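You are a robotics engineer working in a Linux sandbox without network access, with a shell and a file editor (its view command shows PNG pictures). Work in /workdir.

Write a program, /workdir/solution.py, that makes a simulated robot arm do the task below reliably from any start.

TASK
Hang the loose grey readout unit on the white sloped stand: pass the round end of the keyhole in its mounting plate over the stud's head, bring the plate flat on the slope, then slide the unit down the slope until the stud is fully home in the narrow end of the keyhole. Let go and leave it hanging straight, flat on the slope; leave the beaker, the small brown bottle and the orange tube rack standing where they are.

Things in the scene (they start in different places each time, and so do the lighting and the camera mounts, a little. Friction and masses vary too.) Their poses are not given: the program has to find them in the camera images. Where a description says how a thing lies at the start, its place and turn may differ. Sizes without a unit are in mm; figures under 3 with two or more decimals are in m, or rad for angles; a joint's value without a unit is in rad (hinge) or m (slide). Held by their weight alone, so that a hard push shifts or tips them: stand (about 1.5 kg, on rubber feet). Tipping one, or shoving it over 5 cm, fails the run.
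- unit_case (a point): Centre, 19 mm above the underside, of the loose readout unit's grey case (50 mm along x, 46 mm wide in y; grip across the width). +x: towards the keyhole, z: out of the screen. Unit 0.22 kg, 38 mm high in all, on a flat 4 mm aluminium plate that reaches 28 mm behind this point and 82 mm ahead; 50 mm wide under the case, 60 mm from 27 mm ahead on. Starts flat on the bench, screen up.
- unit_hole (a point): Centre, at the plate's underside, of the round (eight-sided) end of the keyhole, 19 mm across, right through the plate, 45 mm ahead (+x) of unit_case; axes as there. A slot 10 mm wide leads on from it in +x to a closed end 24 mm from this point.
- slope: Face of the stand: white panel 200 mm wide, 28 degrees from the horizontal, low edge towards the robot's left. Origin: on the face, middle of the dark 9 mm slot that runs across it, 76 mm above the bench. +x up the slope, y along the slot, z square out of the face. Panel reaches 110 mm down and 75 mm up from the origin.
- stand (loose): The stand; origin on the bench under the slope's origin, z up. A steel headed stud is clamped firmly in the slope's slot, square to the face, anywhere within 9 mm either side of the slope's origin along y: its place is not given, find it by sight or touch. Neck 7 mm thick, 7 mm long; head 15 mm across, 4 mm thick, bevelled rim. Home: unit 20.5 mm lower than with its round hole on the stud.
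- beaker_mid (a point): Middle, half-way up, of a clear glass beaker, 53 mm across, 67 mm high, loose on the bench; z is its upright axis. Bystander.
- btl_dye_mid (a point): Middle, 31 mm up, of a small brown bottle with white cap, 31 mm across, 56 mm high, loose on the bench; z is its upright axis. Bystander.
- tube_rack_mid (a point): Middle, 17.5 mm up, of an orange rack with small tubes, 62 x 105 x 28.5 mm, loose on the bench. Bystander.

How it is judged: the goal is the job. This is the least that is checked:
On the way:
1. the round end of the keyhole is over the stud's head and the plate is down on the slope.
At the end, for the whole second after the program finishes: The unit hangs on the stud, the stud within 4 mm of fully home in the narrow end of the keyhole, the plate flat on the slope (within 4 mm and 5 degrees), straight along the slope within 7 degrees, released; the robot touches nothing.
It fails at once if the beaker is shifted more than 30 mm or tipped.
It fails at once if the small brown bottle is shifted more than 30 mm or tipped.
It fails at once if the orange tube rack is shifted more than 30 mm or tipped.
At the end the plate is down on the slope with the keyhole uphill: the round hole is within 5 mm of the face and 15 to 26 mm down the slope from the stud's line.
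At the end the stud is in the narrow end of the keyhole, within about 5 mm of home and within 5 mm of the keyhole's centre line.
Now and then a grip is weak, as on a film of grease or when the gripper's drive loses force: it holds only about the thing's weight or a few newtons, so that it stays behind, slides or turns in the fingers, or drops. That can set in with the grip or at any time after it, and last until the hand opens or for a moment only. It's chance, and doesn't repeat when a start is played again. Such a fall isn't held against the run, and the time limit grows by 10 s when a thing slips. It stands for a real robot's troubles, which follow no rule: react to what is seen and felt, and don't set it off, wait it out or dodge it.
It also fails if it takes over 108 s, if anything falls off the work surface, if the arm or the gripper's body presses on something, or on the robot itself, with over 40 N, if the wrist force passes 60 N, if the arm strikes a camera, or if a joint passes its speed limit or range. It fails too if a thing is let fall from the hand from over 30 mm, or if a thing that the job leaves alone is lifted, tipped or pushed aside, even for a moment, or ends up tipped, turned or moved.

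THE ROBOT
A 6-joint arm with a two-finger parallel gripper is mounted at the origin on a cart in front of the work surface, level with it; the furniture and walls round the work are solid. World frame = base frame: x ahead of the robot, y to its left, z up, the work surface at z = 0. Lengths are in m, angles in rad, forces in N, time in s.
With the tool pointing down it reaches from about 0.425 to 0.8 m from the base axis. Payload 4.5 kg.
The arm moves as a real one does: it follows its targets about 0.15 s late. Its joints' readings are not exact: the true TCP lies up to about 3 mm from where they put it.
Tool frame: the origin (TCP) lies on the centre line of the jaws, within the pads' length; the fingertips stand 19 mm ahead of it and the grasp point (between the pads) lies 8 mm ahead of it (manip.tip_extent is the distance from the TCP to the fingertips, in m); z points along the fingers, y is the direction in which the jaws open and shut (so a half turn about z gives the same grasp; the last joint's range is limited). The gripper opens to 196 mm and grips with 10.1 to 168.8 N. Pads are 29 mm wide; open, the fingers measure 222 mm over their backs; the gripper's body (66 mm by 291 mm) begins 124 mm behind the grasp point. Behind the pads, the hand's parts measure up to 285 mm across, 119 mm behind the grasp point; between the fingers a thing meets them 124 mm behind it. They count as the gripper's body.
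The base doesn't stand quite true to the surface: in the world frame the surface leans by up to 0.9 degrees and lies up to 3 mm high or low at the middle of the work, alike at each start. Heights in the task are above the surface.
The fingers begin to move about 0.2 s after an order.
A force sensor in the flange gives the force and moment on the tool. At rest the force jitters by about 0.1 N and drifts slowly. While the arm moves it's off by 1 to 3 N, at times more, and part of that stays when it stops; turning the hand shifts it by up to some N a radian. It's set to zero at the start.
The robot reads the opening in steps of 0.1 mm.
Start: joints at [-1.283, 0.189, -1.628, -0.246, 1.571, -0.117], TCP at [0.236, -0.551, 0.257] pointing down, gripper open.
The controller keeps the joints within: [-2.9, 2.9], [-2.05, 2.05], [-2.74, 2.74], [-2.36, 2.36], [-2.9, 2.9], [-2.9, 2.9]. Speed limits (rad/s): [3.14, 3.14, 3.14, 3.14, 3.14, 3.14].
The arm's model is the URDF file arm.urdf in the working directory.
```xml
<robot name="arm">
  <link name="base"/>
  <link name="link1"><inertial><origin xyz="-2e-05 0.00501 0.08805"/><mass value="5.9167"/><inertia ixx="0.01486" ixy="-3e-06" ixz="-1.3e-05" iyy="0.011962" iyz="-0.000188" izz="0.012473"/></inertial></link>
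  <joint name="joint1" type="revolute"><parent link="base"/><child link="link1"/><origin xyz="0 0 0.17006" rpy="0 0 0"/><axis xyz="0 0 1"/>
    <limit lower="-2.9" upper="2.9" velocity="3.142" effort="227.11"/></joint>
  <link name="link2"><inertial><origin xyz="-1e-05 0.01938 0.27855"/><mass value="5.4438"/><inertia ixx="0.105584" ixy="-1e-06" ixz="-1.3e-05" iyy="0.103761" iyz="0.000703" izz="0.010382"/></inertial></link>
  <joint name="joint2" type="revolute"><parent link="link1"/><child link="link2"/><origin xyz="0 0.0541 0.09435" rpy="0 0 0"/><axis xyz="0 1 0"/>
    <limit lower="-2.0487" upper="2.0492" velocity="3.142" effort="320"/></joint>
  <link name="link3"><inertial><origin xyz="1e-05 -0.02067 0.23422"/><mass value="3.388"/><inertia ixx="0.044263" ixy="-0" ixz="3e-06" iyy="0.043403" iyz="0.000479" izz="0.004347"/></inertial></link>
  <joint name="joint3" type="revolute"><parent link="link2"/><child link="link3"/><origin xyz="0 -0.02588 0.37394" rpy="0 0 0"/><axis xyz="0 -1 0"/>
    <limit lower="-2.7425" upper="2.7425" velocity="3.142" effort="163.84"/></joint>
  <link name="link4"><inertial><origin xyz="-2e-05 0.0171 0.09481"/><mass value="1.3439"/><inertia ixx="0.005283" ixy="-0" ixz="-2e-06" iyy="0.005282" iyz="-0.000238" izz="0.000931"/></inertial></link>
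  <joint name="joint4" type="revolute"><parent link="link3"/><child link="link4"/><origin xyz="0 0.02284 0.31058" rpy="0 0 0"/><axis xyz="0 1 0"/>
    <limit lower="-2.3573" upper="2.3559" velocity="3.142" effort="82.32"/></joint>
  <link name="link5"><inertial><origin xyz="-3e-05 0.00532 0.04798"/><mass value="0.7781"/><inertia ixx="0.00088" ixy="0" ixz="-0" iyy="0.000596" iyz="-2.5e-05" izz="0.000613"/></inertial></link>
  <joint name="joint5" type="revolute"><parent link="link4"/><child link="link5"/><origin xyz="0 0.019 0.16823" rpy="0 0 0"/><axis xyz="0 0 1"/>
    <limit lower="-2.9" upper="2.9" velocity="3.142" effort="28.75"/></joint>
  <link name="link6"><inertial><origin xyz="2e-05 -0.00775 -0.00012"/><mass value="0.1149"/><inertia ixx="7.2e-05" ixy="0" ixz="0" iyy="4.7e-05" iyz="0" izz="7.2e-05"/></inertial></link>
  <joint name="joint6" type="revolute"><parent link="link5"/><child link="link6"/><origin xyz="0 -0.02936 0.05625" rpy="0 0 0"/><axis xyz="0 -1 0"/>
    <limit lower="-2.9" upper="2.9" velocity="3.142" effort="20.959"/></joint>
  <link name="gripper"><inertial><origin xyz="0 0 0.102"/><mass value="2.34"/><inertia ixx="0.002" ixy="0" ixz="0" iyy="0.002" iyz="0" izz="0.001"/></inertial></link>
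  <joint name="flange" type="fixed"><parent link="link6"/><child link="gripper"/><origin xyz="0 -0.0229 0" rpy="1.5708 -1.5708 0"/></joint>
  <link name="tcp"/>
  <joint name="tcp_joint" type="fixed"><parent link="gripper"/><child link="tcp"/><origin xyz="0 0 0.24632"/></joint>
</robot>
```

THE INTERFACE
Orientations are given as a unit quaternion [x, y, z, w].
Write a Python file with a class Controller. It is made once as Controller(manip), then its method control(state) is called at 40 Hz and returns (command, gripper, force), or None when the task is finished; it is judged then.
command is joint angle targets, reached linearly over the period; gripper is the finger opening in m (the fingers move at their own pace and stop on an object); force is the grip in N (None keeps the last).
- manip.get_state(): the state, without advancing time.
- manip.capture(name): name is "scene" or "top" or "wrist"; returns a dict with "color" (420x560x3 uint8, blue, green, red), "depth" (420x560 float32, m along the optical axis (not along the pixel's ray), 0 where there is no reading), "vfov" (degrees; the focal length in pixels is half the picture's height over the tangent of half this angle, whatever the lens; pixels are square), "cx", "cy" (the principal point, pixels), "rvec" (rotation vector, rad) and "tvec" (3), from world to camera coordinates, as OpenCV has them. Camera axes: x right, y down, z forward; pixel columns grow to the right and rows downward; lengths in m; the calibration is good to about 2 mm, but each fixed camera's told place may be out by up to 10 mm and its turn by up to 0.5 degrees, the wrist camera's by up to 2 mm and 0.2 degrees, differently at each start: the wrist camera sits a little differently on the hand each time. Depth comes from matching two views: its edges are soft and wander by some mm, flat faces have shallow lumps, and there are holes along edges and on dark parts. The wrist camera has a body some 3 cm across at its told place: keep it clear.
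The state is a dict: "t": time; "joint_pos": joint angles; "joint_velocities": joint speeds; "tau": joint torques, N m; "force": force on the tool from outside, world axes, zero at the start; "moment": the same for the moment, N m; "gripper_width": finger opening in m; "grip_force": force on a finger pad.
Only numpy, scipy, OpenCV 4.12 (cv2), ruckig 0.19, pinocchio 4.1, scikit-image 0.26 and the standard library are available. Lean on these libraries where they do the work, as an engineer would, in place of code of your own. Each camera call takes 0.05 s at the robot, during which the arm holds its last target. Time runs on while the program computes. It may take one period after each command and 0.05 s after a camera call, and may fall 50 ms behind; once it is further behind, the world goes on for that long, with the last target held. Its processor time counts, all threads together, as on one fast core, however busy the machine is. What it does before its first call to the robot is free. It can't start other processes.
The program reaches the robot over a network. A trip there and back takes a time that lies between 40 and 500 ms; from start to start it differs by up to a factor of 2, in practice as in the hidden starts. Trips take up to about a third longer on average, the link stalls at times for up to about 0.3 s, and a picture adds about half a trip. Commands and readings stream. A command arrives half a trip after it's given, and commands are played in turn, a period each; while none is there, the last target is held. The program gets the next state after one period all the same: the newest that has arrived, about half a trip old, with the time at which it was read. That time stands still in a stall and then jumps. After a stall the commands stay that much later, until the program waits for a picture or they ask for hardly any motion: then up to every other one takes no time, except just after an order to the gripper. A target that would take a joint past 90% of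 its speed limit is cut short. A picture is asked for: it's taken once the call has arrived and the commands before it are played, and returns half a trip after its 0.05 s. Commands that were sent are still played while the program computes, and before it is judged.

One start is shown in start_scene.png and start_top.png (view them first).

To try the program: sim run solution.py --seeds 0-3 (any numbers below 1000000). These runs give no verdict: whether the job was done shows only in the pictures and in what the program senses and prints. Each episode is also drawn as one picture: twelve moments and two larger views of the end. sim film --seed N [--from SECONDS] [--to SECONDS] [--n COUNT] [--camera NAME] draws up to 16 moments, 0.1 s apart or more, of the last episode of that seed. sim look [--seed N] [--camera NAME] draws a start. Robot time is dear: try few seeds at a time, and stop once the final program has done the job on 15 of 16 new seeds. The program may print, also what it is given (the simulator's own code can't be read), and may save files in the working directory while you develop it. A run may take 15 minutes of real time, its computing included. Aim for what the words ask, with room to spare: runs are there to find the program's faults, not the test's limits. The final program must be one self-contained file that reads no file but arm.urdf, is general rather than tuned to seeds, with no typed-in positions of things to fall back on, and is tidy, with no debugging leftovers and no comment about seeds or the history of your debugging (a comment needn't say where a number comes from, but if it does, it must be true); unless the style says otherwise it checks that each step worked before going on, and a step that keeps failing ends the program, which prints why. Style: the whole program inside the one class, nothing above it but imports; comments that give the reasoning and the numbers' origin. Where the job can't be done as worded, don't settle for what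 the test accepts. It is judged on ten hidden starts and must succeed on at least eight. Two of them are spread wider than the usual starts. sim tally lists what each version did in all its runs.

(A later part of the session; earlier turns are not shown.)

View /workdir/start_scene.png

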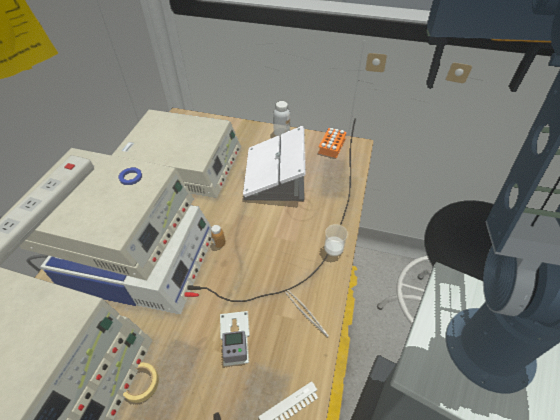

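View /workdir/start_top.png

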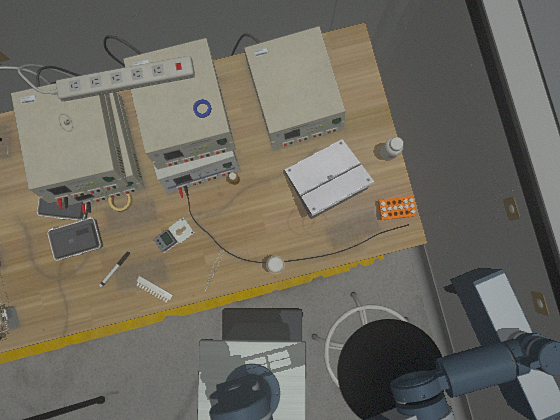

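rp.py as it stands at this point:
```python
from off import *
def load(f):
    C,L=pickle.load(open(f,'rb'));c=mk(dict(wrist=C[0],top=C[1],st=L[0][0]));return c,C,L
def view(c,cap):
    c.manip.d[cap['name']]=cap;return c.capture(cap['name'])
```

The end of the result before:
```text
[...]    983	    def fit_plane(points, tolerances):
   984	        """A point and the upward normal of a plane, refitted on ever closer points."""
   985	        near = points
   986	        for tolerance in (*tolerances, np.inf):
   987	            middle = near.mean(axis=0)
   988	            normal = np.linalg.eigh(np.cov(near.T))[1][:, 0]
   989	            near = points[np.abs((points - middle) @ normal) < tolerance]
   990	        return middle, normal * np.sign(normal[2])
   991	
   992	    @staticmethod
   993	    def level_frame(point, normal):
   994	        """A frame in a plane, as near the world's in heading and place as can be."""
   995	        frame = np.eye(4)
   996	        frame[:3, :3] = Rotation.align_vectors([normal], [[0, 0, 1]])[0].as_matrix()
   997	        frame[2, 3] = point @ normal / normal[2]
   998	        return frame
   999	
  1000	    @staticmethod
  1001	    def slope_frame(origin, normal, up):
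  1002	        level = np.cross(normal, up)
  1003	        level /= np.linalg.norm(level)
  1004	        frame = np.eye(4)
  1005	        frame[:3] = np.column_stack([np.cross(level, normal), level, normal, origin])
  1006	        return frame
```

```bash
cd /workdir; sed -n 279,762p solution.py
```

```bash
cd /workdir; python3 - <<'E'
from rp import *
ims=[];seen=set()
for f in sorted(glob.glob('d/r*')):
    c,C,L=load(f);S=C[3]['stud'];k=tuple(np.round(S[:2,3],2))
    if k in seen:continue
    seen.add(k);print(S[:2,3],'%.2f'%yaw(S),(np.linalg.inv(S)@c.stud)[:3,3]*1e3,C[3]['unit'][:2,3])
    ims.append(cv2.resize(hm(c.heights[...,None]*[1,1,1],0,.25)[55:175,70:280][::-1,::-1],None,fx=2,fy=2,interpolation=0))
ims+=[ims[0]*0]*(-len(ims)%4)
cv2.imwrite('m.png',np.vstack([np.hstack(ims[i:i+4]) for i in range(0,len(ims),4)]))
c,C,L=load('d/r17936667.pkl');c.stud=C[3]['stud'];c.measure_loose_unit(view(c,C[3]))
u=c.bench@c.pose([.42,.2,0])
for x in (.46,.52,.58,.64,.68):
  for y in (-.08,-.14,-.22,-.30):
    r=''
    for yw in np.arange(-3.14,-1.9,.1):
      c.stud=c.pose([x,y,.076],yaw=yw,pitch=-c.SLOPE);g=c.choose_grip(u)
      lk=any(c.ik(t) is not None and c.room([t])>.01 for t in [c.stud@c.pose([-.03,0,.08],pitch=l)@c.hand_down() for l in (0,.2,.4,c.SLOPE)])
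      r+=('  X ' if g is None else '%4d'%round(-np.degrees(np.arcsin(g[0,2]))))+(' ' if lk else '!')
    print(x,'%.2f'%y,r)
E
```

View /workdir/m.png

```text
            yield from self.look_in_hand()      # it may have slid on the way
            yield from self.lower_by(self.bench[:3, 2], self.height(self.apply(self.unit, self.underside)).min())
        yield from self.release()

    def lower_by(self, up, distance):
        yield from self.glide(self.pose(-up * max(distance - 0.0005, 0)) @ self.fk(self.q), 0.02, stop_at=5)

    def release(self):
        if self.in_hand is not None:
            self.unit = self.fk(self.q) @ self.in_hand
        self.in_hand = None
        yield from self.move_fingers(self.OPENING)
        if self.state["gripper_width"] < self.OPENING - 0.01:
            raise self.Stuck("the fingers don't open")
        yield from self.glide(self.fk(self.q) @ self.pose([0, 0, -self.BACK_OFF]), 0.08)

    def look_in_hand(self):
        """Measures the held unit anew; returns the picture, or None if it can't be made out."""
        view = yield from self.look()
        tool = self.fk(self.q)
        self.unit = tool @ self.in_hand
        seen = self.fit_unit(view, self.unit)
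        if seen is None:
            seen = self.find_unit(view)
        if seen is None and self.depth_agrees(view, self.unit):
            seen = self.unit
        if seen is not None:
            self.unit, self.in_hand = seen, np.linalg.inv(tool) @ seen
        if self.has_dropped() or np.linalg.norm(self.in_hand[:3, 3]) > 0.07:
            yield from self.lose_unit(self.unit)
        return None if seen is None else view

    def check_hold(self):
        """At the stand, a unit that has slid is used as it now sits, if that can still work."""
        view = yield from self.look_in_hand()
        if view is None:
            raise self.Setback("the unit can't be made out in the hand")
        grip = np.linalg.inv(self.in_hand)
        tips = self.apply(grip, np.array([0, 0, self.manip.tip_extent]))
        bite = self.CASE_TOP - tips[2]
        if bite < 0.008 or abs(tips[0]) > 0.025 or self.room_at_stand(grip) < -0.003:
            raise self.Setback("the unit has slid too far in the fingers")
        return view

    def has_dropped(self):
        return self.in_hand is not None and self.state["gripper_width"] < self.held_width - 0.015

    def lose_unit(self, last_pose):
        """The jaws are empty: rise, so that they open clear of whatever is below."""
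        self.in_hand, self.unit, self.unit_lost = None, last_pose, True
        yield from self.glide(self.pose([0, 0, 0.03]) @ self.fk(self.q), 0.1)
        self.opening = self.OPENING
        raise self.Setback("the unit has left the fingers")

    def tool_on_slope(self, along, gap, across=0.0):
        """The tool's pose that holds the unit flat, its round hole at a place in the stud's frame."""
        return self.stud @ self.pose([along - self.HOLE_X, across, gap]) @ np.linalg.inv(self.in_hand)

    def seat(self):
        """How the unit sits: its round hole in the stud's frame (m), tilt and skew (degrees)."""
        hole = np.linalg.inv(self.stud) @ self.unit @ self.pose([self.HOLE_X, 0, 0])
        return SimpleNamespace(along=hole[0, 3], across=hole[1, 3], gap=hole[2, 3],
                               tilt=np.degrees(np.arccos(min(hole[2, 2], 1.0))),
                               skew=np.degrees(np.arctan2(hole[1, 0], hole[0, 0])))

    @staticmethod
    def describe(seat):
        return (f"hole {seat.along * 1000:.1f} mm along, {seat.across * 1000:.1f} across, "
                f"{seat.gap * 1000:.1f} up; tilt {seat.tilt:.1f}, skew {seat.skew:.1f} degrees")

    def is_threaded(self):
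        """The plate is down, with the stud somewhere in the keyhole."""
        seat = self.seat()
        return (-self.HOME - 0.004 < seat.along < 0.004 and abs(seat.across) < 0.008
                and seat.gap < 0.004 and seat.tilt < 8)

    def is_hung(self, margin=0.002):
        seat = self.seat()
        return (abs(seat.along + self.HOME) < margin and abs(seat.across) < 0.003
                and abs(seat.gap) < 0.002 and seat.tilt < 2.5 and abs(seat.skew) < 4)

    # ------------------------------------------------------------------ planning

    def choose_grip(self, unit, any_side=False, needed=0.0):
        """The tool's pose in the unit's frame, or None if no grip is within reach and clear.

        The hanging grip is across the width with the camera on the keyhole's side.
        Leaning the hand about the jaws' axis keeps the pads flat and swings its body aside.
        Just for moving the unit any side will do, with more lean and off the middle.
        """
        choices = [(0, lean, 0) for lean in (0, 12, -12, 24, -24)]
        if any_side:
            choices = itertools.product(range(4), (0, 12, -12, 24, -24, 34, -34, 44, -44), (0, 0.01, -0.01))
        best, best_score = None, -np.inf
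        for quarter, lean, aside in choices:
            lean = np.radians(lean)
            # A leaning pad's corner hangs lower, so the hand grips higher.
            height = self.GRIP_Z + 0.0145 * abs(np.sin(lean)) - self.manip.tip_extent * (1 - np.cos(lean))
            grip = (self.pose([self.GRIP_X * (quarter % 2 == 0), 0, height], yaw=quarter * np.pi / 2)
                    @ self.pose([aside, 0, 0], pitch=lean) @ self.hand_down())
            tools = [unit @ grip @ self.pose([0, 0, -back]) for back in (0, self.BACK_OFF)]
            tools.append(self.pose(unit[:3, 2] * self.LIFT) @ tools[0])
            room = self.room(tools, held=False)
            if room <= needed or any(self.ik(tool) is None for tool in tools):
                continue
            if not any_side:
                room = min(room, self.room_at_stand(grip))
            score = min(room, 0.015) - 0.015 * abs(lean) - 0.2 * abs(aside) - 0.001 * (quarter % 2)
            if room > min(needed, 0) and score > best_score:
                best, best_score = grip, score
        return best

    def room_at_stand(self, grip):
        """The hand's room while it hangs the unit with a grip; none if that is out of reach."""
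        over, home = (self.stud @ self.pose([along - self.HOLE_X, 0, gap]) @ grip
                      for along, gap in ((0, self.LIFT), (-self.HOME, 0)))
        tools = [over, home, home @ self.pose([0, 0, -self.BACK_OFF])]
        return -np.inf if any(self.ik(tool) is None for tool in tools) else self.room(tools, held=False)

    def choose_resting_place(self):
        """The tool's pose that rests the held unit on bare bench, with little to travel."""
        here = self.fk(self.q) @ self.in_hand
        heading = np.arctan2(here[1, 0], here[0, 0])
        steps = np.arange(-15, 16) * 0.025
        moves = np.array(list(itertools.product(steps, steps, np.radians(np.arange(-180, 180, 30)))))
        spots = moves + [here[0, 3], here[1, 3], heading]
        # Keep within the tool-down reach, and the plate's length away from the bench's edge.
        radius = np.hypot(spots[:, 0], spots[:, 1])
        usable = (radius > 0.45) & (radius < 0.70) & (self.inland[self.cells(spots[:, :2])] > 0.06)
        moves, spots = moves[usable], spots[usable]
        turned = np.exp(1j * spots[:, 2:]) * (self.underside[:, 0] + 1j * self.underside[:, 1])
        footprints = np.dstack([turned.real, turned.imag]) + spots[:, None, :2]
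        cells = self.cells(footprints)
        cost = (np.hypot(moves[:, 0], moves[:, 1]) + 0.03 * np.abs(moves[:, 2])
                + 1.0 * self.litter[cells].mean(axis=1))
        clear = self.clearance[0][cells].min(axis=1) > 0.02
        for x, y, yaw in spots[clear][np.argsort(cost[clear])][:400]:
            rest = self.bench @ self.pose([x, y, 0], yaw=yaw)
            tool = rest @ np.linalg.inv(self.in_hand)
            q = self.ik(tool)
            if q is None or abs(q[5]) > 2.7 or self.room([tool]) < 0.003:
                continue
            grip = self.choose_grip(rest, needed=0.015)
            if grip is not None and abs(self.ik(rest @ grip)[5]) < 2.7:
                return tool
        raise self.Stuck("no free place to set the unit down")

    def travel(self, goal):
        """Moves to a pose by the cheapest way round the obstacles.

        The search grid has three axes: progress along the plain joint move, a pull
        towards the base, and a rise. A carried unit is kept low and off the bystanders,
        so that a slip does little harm.
        """
        q_goal = self.ik(goal)
        if q_goal is None:
            raise self.Stuck("a pose is out of reach")
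        step, no_pull = 0.02, 3
        sweep = np.linalg.norm(goal[:3, 3] - self.fk(self.q)[:3, 3]) + 0.12 * abs(q_goal[5] - self.q[5])
        count = 3 + int(sweep / step)

        def tool_at(progress, pull, rise):
            tool = self.fk(self.q + (q_goal - self.q) * progress / (count - 1))
            tool[:3, 3] += offset(tool, pull, rise)
            return tool

        def offset(tool, pull, rise):
            inwards = np.r_[-tool[:2, 3] / np.linalg.norm(tool[:2, 3]), 0]
            return step * (np.multiply.outer(pull - no_pull, inwards) + np.multiply.outer(rise, [0, 0, 1]))

        pulls, rises = np.indices((12, 13))
        cost = np.empty((count, 12, 13))
        body = self.body_points()
        for progress in range(count):
            tool = tool_at(progress, no_pull, 0)
            points = offset(tool, pulls, rises)[:, :, None] + self.apply(tool, body)
            above = self.height(points)
            room = np.minimum(self.room_of(points), above).min(axis=2)
            cost[progress] = 1 + (np.maximum(0.02 - room, 0) / 0.004) ** 2
            if self.in_hand is not None:
                load = slice(len(self.hand_points), None)
                over_things = self.clearance[0][self.cells(points[:, :, load, :2])].min(axis=2) < 0.02
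                cost[progress] += 10 * above[:, :, load].min(axis=2) + 2 * over_things

        # The map's margin may be eaten into only as far as the ends of the move do so already.
        needed = min(self.room([self.fk(self.q)]), self.room([goal]), 0.004) - 0.004
        for _ in range(12):
            search = MCP_Geometric(cost)
            search.find_costs([(0, no_pull, 0)], [(count - 1, no_pull, 0)])
            route = self.round_corners(np.array(search.traceback((count - 1, no_pull, 0)), float))
            path = [self.q]
            for node in route[1:]:
                tool = tool_at(*node)
                q = self.ik(tool, path[-1])
                if q is None or abs(q[5] - path[-1][5]) > 1 or self.room([tool]) < needed:
                    cost[tuple(slice(max(i - 1, 0), i + 2) for i in np.round(node).astype(int))] *= 4
                    break
                path.append(q)
            else:
                yield from self.follow(np.array(path), 0.3 if self.in_hand is None else 0.2)
                return
        raise self.Stuck("no clear way for the hand")

    @staticmethod
    def round_corners(corners):
        length = np.r_[0, np.cumsum(np.linalg.norm(np.diff(corners, axis=0), axis=1))]
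        even = np.linspace(0, length[-1], 2 + int(3 * length[-1]))
        route = np.column_stack([np.interp(even, length, axis) for axis in corners.T])
        # Mirroring through the ends keeps them in place under the smoothing.
        padded = np.pad(route, ((16, 16), (0, 0)), "reflect", reflect_type="odd")
        return ndimage.gaussian_filter1d(padded, 4.0, axis=0)[16:-16]

    def body_points(self, held=True):
        if held and self.in_hand is not None:
            return np.vstack([self.hand_points, self.apply(self.in_hand, self.underside)])
        return self.hand_points

    def room(self, tools, held=True):
        """The least room round the hand, and what it holds, at any of some poses."""
        return min(self.room_of(self.apply(tool, self.body_points(held))).min() for tool in tools)

    def room_of(self, points):
        """Each point's distance from the obstacles, beyond the safety margin."""
        level = np.clip(self.height(points) / self.LEVEL, 0, self.LEVELS - 1).astype(int)
        # 10 mm allows for the top camera's soft edges and what is left of its offset.
        mapped = self.clearance[(level,) + self.cells(points[..., :2])] - 0.010
        # The stand is known to a mm: from 3 mm on, each mm of room counts as two of the map's.
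        local = self.apply(np.linalg.inv(self.stud), points)
        off_stand = np.minimum(np.maximum(self.beside_stand(local), local[..., 2]),
                               np.linalg.norm(local - [0, 0, 0.005], axis=-1) - 0.008)
        return np.minimum(mapped, 2 * (off_stand - 0.003))

    def beside_stand(self, local):
        """Level distance from the panel's outline, of points given in the stud's frame."""
        cos, sin = np.cos(self.SLOPE), np.sin(self.SLOPE)
        uphill = local[..., 0] * cos - local[..., 2] * sin
        # The stud may sit 9 mm off the panel's middle.
        return np.maximum.reduce([uphill - self.PANEL_UP * cos, -uphill - self.PANEL_DOWN * cos,
                                  np.abs(local[..., 1]) - self.PANEL_HALF - 0.009])

    def make_hand_model(self, camera):
        """Points on the open fingers, the gripper's body and the camera, in the tool frame."""
        tip, jaw = self.manip.tip_extent, self.OPENING / 2
        fingers = self.grid([-0.0145, 0.0145], [-jaw - 0.013, -jaw, jaw, jaw + 0.013],
                            np.linspace(-0.08, tip, 5))
        body = self.grid([-0.033, 0, 0.033], np.linspace(-0.146, 0.146, 13),
                         [-0.111, -0.15, -0.19, -0.24])
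        lens = camera + self.grid([-0.02, 0.02], [-0.02, 0.02], [0.02])
        self.hand_points = np.vstack([fingers, body, lens])

    # ------------------------------------------------------------------ motion

    def fk(self, q):
        pin.framesForwardKinematics(self.model, self.data, q)
        return self.data.oMf[self.tcp].homogeneous

    def ik(self, tool, q=None):
        """Joints for a pose, in the arm's starting posture; None if out of range."""
        if q is None:
            # With the tool down, its heading is joint 1 less joint 6.
            q = self.q_park.copy()
            q[0] = np.arctan2(tool[1, 3], tool[0, 3])
            q[5] = q[0] - np.arctan2(tool[1, 0], tool[0, 0])
        target = pin.SE3(tool)
        for _ in range(40):
            self.fk(q)
            error = pin.log6(self.data.oMf[self.tcp].actInv(target)).vector
            if np.linalg.norm(error) < 1e-6:
                q = (q + np.pi) % (2 * np.pi) - np.pi
                return q if np.all(np.abs(q) < self.q_max) and q[2] < -0.3 else None
            jacobian = pin.computeFrameJacobian(self.model, self.data, q, self.tcp)
            step = np.linalg.lstsq(jacobian, error, rcond=1e-4)[0]
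            q = q + step / max(1.0, np.abs(step).max() / 0.4)
        return None

    def step_times(self, path, speed):
        """Seconds for each step of a joint path at a mean TCP speed and 1.1 rad/s at most."""
        places = np.array([self.fk(q)[:3, 3] for q in path])
        return np.maximum(np.linalg.norm(np.diff(places, axis=0), axis=1) / speed,
                          np.abs(np.diff(path, axis=0)).max(axis=1) / 1.1)

    def follow(self, path, speed, stop_at=np.inf):
        """Plays a joint path; returns True if it stopped at a push of stop_at (N) against it.

        A half cosine peaks at 1.57 times the mean speed: about half the joints' limit.
        """
        times = np.r_[0, np.cumsum(self.step_times(path, speed) + 1e-6)]
        duration = times[-1] + 0.3
        backwards = self.fk(path[0])[:3, 3] - self.fk(path[-1])[:3, 3]
        backwards /= np.linalg.norm(backwards) + 1e-9
        rest_force = drifting_force = np.mean(self.forces, axis=0)
        clock, rate, lost_at = 0.0, 1.0, None
        while clock < duration and rate > 0:
            clock = min(clock + rate * self.DT, duration)
            reached = times[-1] * (1 - np.cos(np.pi * clock / duration)) / 2
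            self.q = np.array([np.interp(reached, times, joint) for joint in path.T])
            yield
            force, joints = np.mean(self.forces, axis=0), np.array(self.state["joint_pos"])
            if (force - rest_force) @ backwards > stop_at:
                yield from self.back_to(joints)
                return True
            # Turning the hand shifts the reading by many N, so a knock is a quick change.
            drifting_force = drifting_force + 0.03 * (force - drifting_force)
            if np.linalg.norm(force - drifting_force) > 22:
                yield from self.back_to(joints)
                raise self.Setback("the hand ran into something")
            if lost_at is None and self.has_dropped():
                lost_at = self.fk(joints) @ self.in_hand
            if lost_at is not None:
                rate -= 0.1     # brake over a quarter of a second
        if lost_at is not None:
            yield from self.lose_unit(lost_at)
        return False

    def glide(self, goal, speed, stop_at=np.inf):
        """A straight move of the tool; see follow."""
        start = pin.SE3(self.fk(self.q))
        path = [self.q]
        for share in np.linspace(0, 1, 9)[1:]:
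            path.append(self.ik(pin.SE3.Interpolate(start, pin.SE3(goal), share).homogeneous, path[-1]))
            if path[-1] is None:
                raise self.Setback("a straight move would leave the joints' range")
        return (yield from self.follow(np.array(path), speed, stop_at))

    def feel(self, direction, distance):
        """Creeps on until something pushes back, and rests where it first touched.

        Readings and commands take about 0.7 s round: at 1.2 mm/s, under 1 mm of overshoot.
        """
        yield from self.settle()
        start, rest_force, untouched = self.fk(self.q), np.mean(self.forces, axis=0), self.q
        for reach in np.arange(0, distance, 0.0012 * self.DT):
            q = self.ik(self.pose(direction * reach) @ start, self.q)
            if q is None:
                return
            self.q = q
            yield
            push = (rest_force - np.mean(self.forces, axis=0)) @ direction
            if push < 0.8:
                untouched = np.array(self.state["joint_pos"])
            elif push > 2.5:
                yield from self.back_to(untouched)
                return

    def back_to(self, q):
        """Takes back the motion that was sent while a contact's news was on its way."""
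        for self.q in np.linspace(self.q, q, 2 + int(np.abs(self.q - q).max() / 0.01))[1:]:
            yield

    def settle(self):
        """Waits until the readings show the arm at rest on its target, 2 s at most."""
        still = 0
        for _ in range(80):
            yield
            there = np.abs(self.state["joint_pos"] - self.q).max() < 0.001
            still = still + 1 if there and np.abs(self.state["joint_velocities"]).max() < 0.01 else 0
            if still >= 4:
                return

    def move_fingers(self, opening):
        """Orders an opening and waits until the fingers have moved and come to rest."""
        self.opening = opening
        first, widths = self.state["gripper_width"], deque(maxlen=8)
        start = self.state["t"]
        while self.state["t"] - start < 3.0:
            yield
            width = self.state["gripper_width"]
            if not widths or self.state["t"] > widths[-1][0]:    # time stands still in a stall
                widths.append((self.state["t"], width))
            if abs(width - first) > 0.004 and len(widths) == 8 and abs(width - widths[0][1]) < 0.0004:
                return

    # ------------------------------------------------------------------ the scene from above

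    def look(self, camera="wrist"):
        yield from self.settle()
        view = self.capture(camera)
        yield
        return view

    def capture(self, camera):
        shot = self.manip.capture(camera)
        depth = shot["depth"]
        focal = depth.shape[0] / 2 / np.tan(np.radians(shot["vfov"]) / 2)
        to_camera = np.eye(4)
        to_camera[:3, :3] = Rotation.from_rotvec(shot["rvec"]).as_matrix()
        to_camera[:3, 3] = shot["tvec"]
        rows, columns = np.indices(depth.shape)
        rays = np.dstack([(columns - shot["cx"]) / focal, (rows - shot["cy"]) / focal, np.ones(depth.shape)])
        points = self.apply(np.linalg.inv(to_camera), rays * np.where(depth > 0, depth, np.nan)[..., None])
        colour = cv2.GaussianBlur(shot["color"].astype(np.float32), (0, 0), 0.6)
        blue, green, red = cv2.split(colour)
        nearest = cv2.erode(np.where(depth > 0, depth, np.float32(9)), np.ones((7, 7), np.uint8))
        return SimpleNamespace(close=camera == "wrist", points=points, depth=depth, nearest=nearest,
                               to_camera=to_camera, focal=focal, centre=np.array([shot["cx"], shot["cy"]]),
                               grey=colour.mean(axis=2), blue=blue, green=green, red=red,
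                               greenness=(green - red) / (green + 10))

    def survey(self):
        """Finds the bench, the stand, the unit and all that is in the way."""
        tool = self.fk(self.q)
        lens = np.linalg.inv(self.capture("wrist").to_camera @ tool)[:3, 3]
        self.make_hand_model(lens)
        view = self.capture("top")
        points = view.points[view.depth > 0]
        radius = np.hypot(points[:, 0], points[:, 1])
        low = points[(np.abs(points[:, 2]) < 0.03) & (radius > 0.4) & (radius < 0.8)]
        self.bench = self.level_frame(*self.fit_plane(low[::3], (0.015, 0.008, 0.005)))

        # The arm stands in the picture too: leave out what is near the line from base to tool.
        towards_tool = tool[:2, 3] / np.linalg.norm(tool[:2, 3])
        nearest = np.clip(points[:, :2] @ towards_tool, 0, np.linalg.norm(tool[:2, 3]))
        arm = np.linalg.norm(points[:, :2] - nearest[:, None] * towards_tool, axis=1) < 0.18
        keep = ~(arm & ((points[:, 2] > 0.15) | (radius < 0.2)))
        heights = np.full(self.MAP_SHAPE, -1.0, np.float32)
        np.maximum.at(heights, self.cells(points[keep, :2]), self.height(points[keep]))
        heights = ndimage.median_filter(ndimage.grey_closing(heights, 3), 3)

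        # Bare wood is redder than it is blue, in shade too; litter too flat for the depth is not.
        litter = np.zeros(self.MAP_SHAPE, bool)
        drab = ((view.red - view.blue) / (view.red + 10))[view.depth > 0]
        on_bench = np.abs(self.height(points)) < 0.015
        litter[self.cells(points[on_bench & (drab < 0.5 * np.median(drab[on_bench])), :2])] = True

        self.stud = self.find_stand(heights)
        self.unit = self.find_unit(view)
        if self.unit is None:
            self.unit = self.find_unit(self.capture("scene"))
        if self.unit is None:
            raise self.Stuck("the unit is not to be seen")

        # The stand is allowed for by its shape, and the unit is no obstacle to its own grip.
        places = self.apply(self.bench, self.map_points(np.zeros(self.MAP_SHAPE)))
        own = self.apply(np.linalg.inv(self.unit), places)
        own = (own[..., 0] > -0.038) & (own[..., 0] < 0.088) & (np.abs(own[..., 1]) < 0.036)
        stand = self.beside_stand(self.apply(np.linalg.inv(self.stud), places)) < 0.008
        heights[(own & (heights < self.CASE_TOP + 0.012)) | stand] = 0
        self.inland = ndimage.distance_transform_edt(ndimage.binary_fill_holes(heights > -0.03)) * self.CELL
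        self.litter = ndimage.binary_dilation((litter & ~own) | stand, iterations=2)
        # Leads under 15 mm across are dropped; they lie across the unit itself at times.
        heights = ndimage.grey_opening(heights, 3)
        # The depth looks through glass, so whatever stands up may be as high as the beaker.
        self.heights = np.where(heights > 0.022, np.maximum(heights, self.BEAKER_HEIGHT), heights)
        self.map_anchor = self.unit[:2, 3].copy()
        self.make_clearance()

    def make_clearance(self):
        """For each level, the distance to whatever reaches within 10 mm below it; negative inside."""
        self.clearance = np.empty((self.LEVELS,) + self.MAP_SHAPE, np.float32)
        for level in range(self.LEVELS):
            free = (self.heights < max(self.LEVEL * level - 0.01, 0.014)).astype(np.uint8)
            outside, inside = (cv2.distanceTransform(mask, cv2.DIST_L2, 5) for mask in (free, 1 - free))
            self.clearance[level] = self.CELL * (outside - np.maximum(inside - 1, 0))

    def find_stand(self, heights):
        """The slope's rough frame, from the largest patch that leans by about 28 degrees."""
        smooth = ndimage.gaussian_filter(heights, 1.5)
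        lean = np.arctan(np.hypot(*np.gradient(smooth, self.CELL)))
        sloped = (np.abs(lean - self.SLOPE) < 0.17) & (smooth > 0.02) & (smooth < 0.125)
        labels, count = ndimage.label(ndimage.binary_opening(sloped, iterations=3))
        if count == 0:
            raise self.Stuck("the stand is not to be seen")
        patch = labels == np.argmax(np.bincount(labels.ravel())[1:]) + 1
        points = self.map_points(heights)
        middle, normal = self.fit_plane(points[patch], (0.008, 0.005))
        # Grow the patch to the whole panel, whose middle it need not share.
        on_plane = (np.abs((points - middle) @ normal) < 0.006) & (heights > 0.03)
        panel = ndimage.binary_propagation(patch, mask=ndimage.binary_opening(on_plane, iterations=2))
        frame = self.slope_frame(points[panel].mean(axis=0), normal, np.array([0, 0, 1.0]))
        return self.bench @ frame @ self.pose([(self.SLOT_HEIGHT - frame[2, 3]) / np.sin(self.SLOPE), 0, 0])

    def cells(self, places):
        index = np.round((places - self.map_corner) / self.CELL).astype(int)
        return tuple(np.clip(index[..., axis], 0, size - 1) for axis, size in enumerate(self.MAP_SHAPE))

    def map_points(self, heights):
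        return np.dstack([np.moveaxis(np.indices(self.MAP_SHAPE), 0, 2) * self.CELL + self.map_corner, heights])

    def height(self, points):
        return (points - self.bench[:3, 3]) @ self.bench[:3, 2]

    # ------------------------------------------------------------------ the stud from close by

    def measure_stud(self, view, search=0.011):
```

```text
[ 0.5554 -0.1263] -2.73 [-6.1305 -1.5411 10.59  ] [0.5265 0.2695]
[ 0.5858 -0.2935] -2.40 [ -5.6332 -18.9536   3.3014] [0.4605 0.1758]
[ 0.6295 -0.2679] -2.74 [-3.6294 -4.4585  8.0962] [0.5001 0.1758]
[ 0.5166 -0.1953] -2.56 [2.0072 5.7608 4.6319] [0.4012 0.2083]
[ 0.5198 -0.1296] -2.59 [-2.4894 -2.6563 -5.8918] [0.5329 0.2883]
[ 0.5602 -0.2775] -2.32 [ 5.3532 -1.1812  5.9661] [0.4978 0.1717]
[ 0.5327 -0.1529] -2.74 [-5.9312 -2.7656  6.738 ] [0.5175 0.2923]
[ 0.4793 -0.1837] -2.72 [-11.7765  -1.4519  -0.5649] [0.5788 0.0521]
[ 0.4928 -0.1269] -2.27 [-13.5348  -8.957   14.777 ] [0.4264 0.2961]
[ 0.5767 -0.1082] -2.59 [-11.2486  -7.5036  -4.9774] [0.5241 0.1625]
[ 0.6037 -0.161 ] -2.55 [-8.5824 -5.8341 -0.7668] [0.4922 0.1848]
[ 0.5177 -0.1631] -2.66 [-8.7756 -5.6973 -3.542 ] [0.4171 0.2424]
[ 0.506  -0.1391] -2.41 [11.7758  6.675   2.0631] [0.4665 0.1406]
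[ 0.6237 -0.2717] -2.67 [-9.709  -9.0098  7.7335] [0.492  0.0747]
[ 0.5823 -0.2515] -2.36 [-13.6985  -0.7183  12.4598] [0.4878 0.2333]
[ 0.6016 -0.2161] -2.47 [-4.8454  4.7124 -4.2733] [0.4834 0.2881]
[ 0.6207 -0.2187] -2.49 [-17.7766  -4.1109   3.2222] [0.4929 0.2994]
[ 0.6019 -0.1773] -2.51 [-0.6703 -3.3328 -5.8579] [0.4041 0.2412]
0.46 -0.08   X    12    0    0    0    0    0    0    0    0    0   24    0 
0.46 -0.14   12    0    0    0    0    0    0    0    0    0   12    0   X  
0.46 -0.22    0    0    0    0    0    0    0    0    0    0    0    0    0 
0.46 -0.30   X    X    12    0   12   24   12   12    0    0    0    0    0 
0.52 -0.08   X !  12    0    0    0    0    0    0    0    0    0    0    0 
0.52 -0.14   12    0    0    0    0    0    0    0    0    0    0    0    0 
0.52 -0.22    0    0    0    0    0    0    0    0    0    0    0    0    0 
0.52 -0.30    0    0    0    0    0    0    0    0    0    0    0    0    0 
0.58 -0.08   X !  24   12   12   12    0    0   X    X    X    X    X    12 
0.58 -0.14   24    0    0    0    0    0    0    0    0    0    0    0    0 
0.58 -0.22    0    0    0    0    0    0    0    0    0    0    0    0    0 
0.58 -0.30   12   12    0    0    0    0    0    0    0    0    0    0    0 
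0.64 -0.08   X !  X    X    X    X    X    X    X    X    12   12   12   12 
0.64 -0.14   24   12   12   12   24   12   12    0    0    0    0    0    0 
0.64 -0.22   12   12   12   12   12    0    0    0    0    0    0    0    0 
0.64 -0.30   12   12   12   12   12    0    0    0    0    0    0    0    0 
0.68 -0.08   X !  X !  X !  X !  X !  X !  X !  X !  X !  X !  X !  X !  X  
0.68 -0.14   X !  X !  X !  X    X !  X !  X !  X !  X !  X !  X !  X !  X !
0.68 -0.22   X    X    12   12   12   X    X    X    X    X    X    X     0 
0.68 -0.30   24   24   24   24   12   12   12    0    0    0    0    0    0
```

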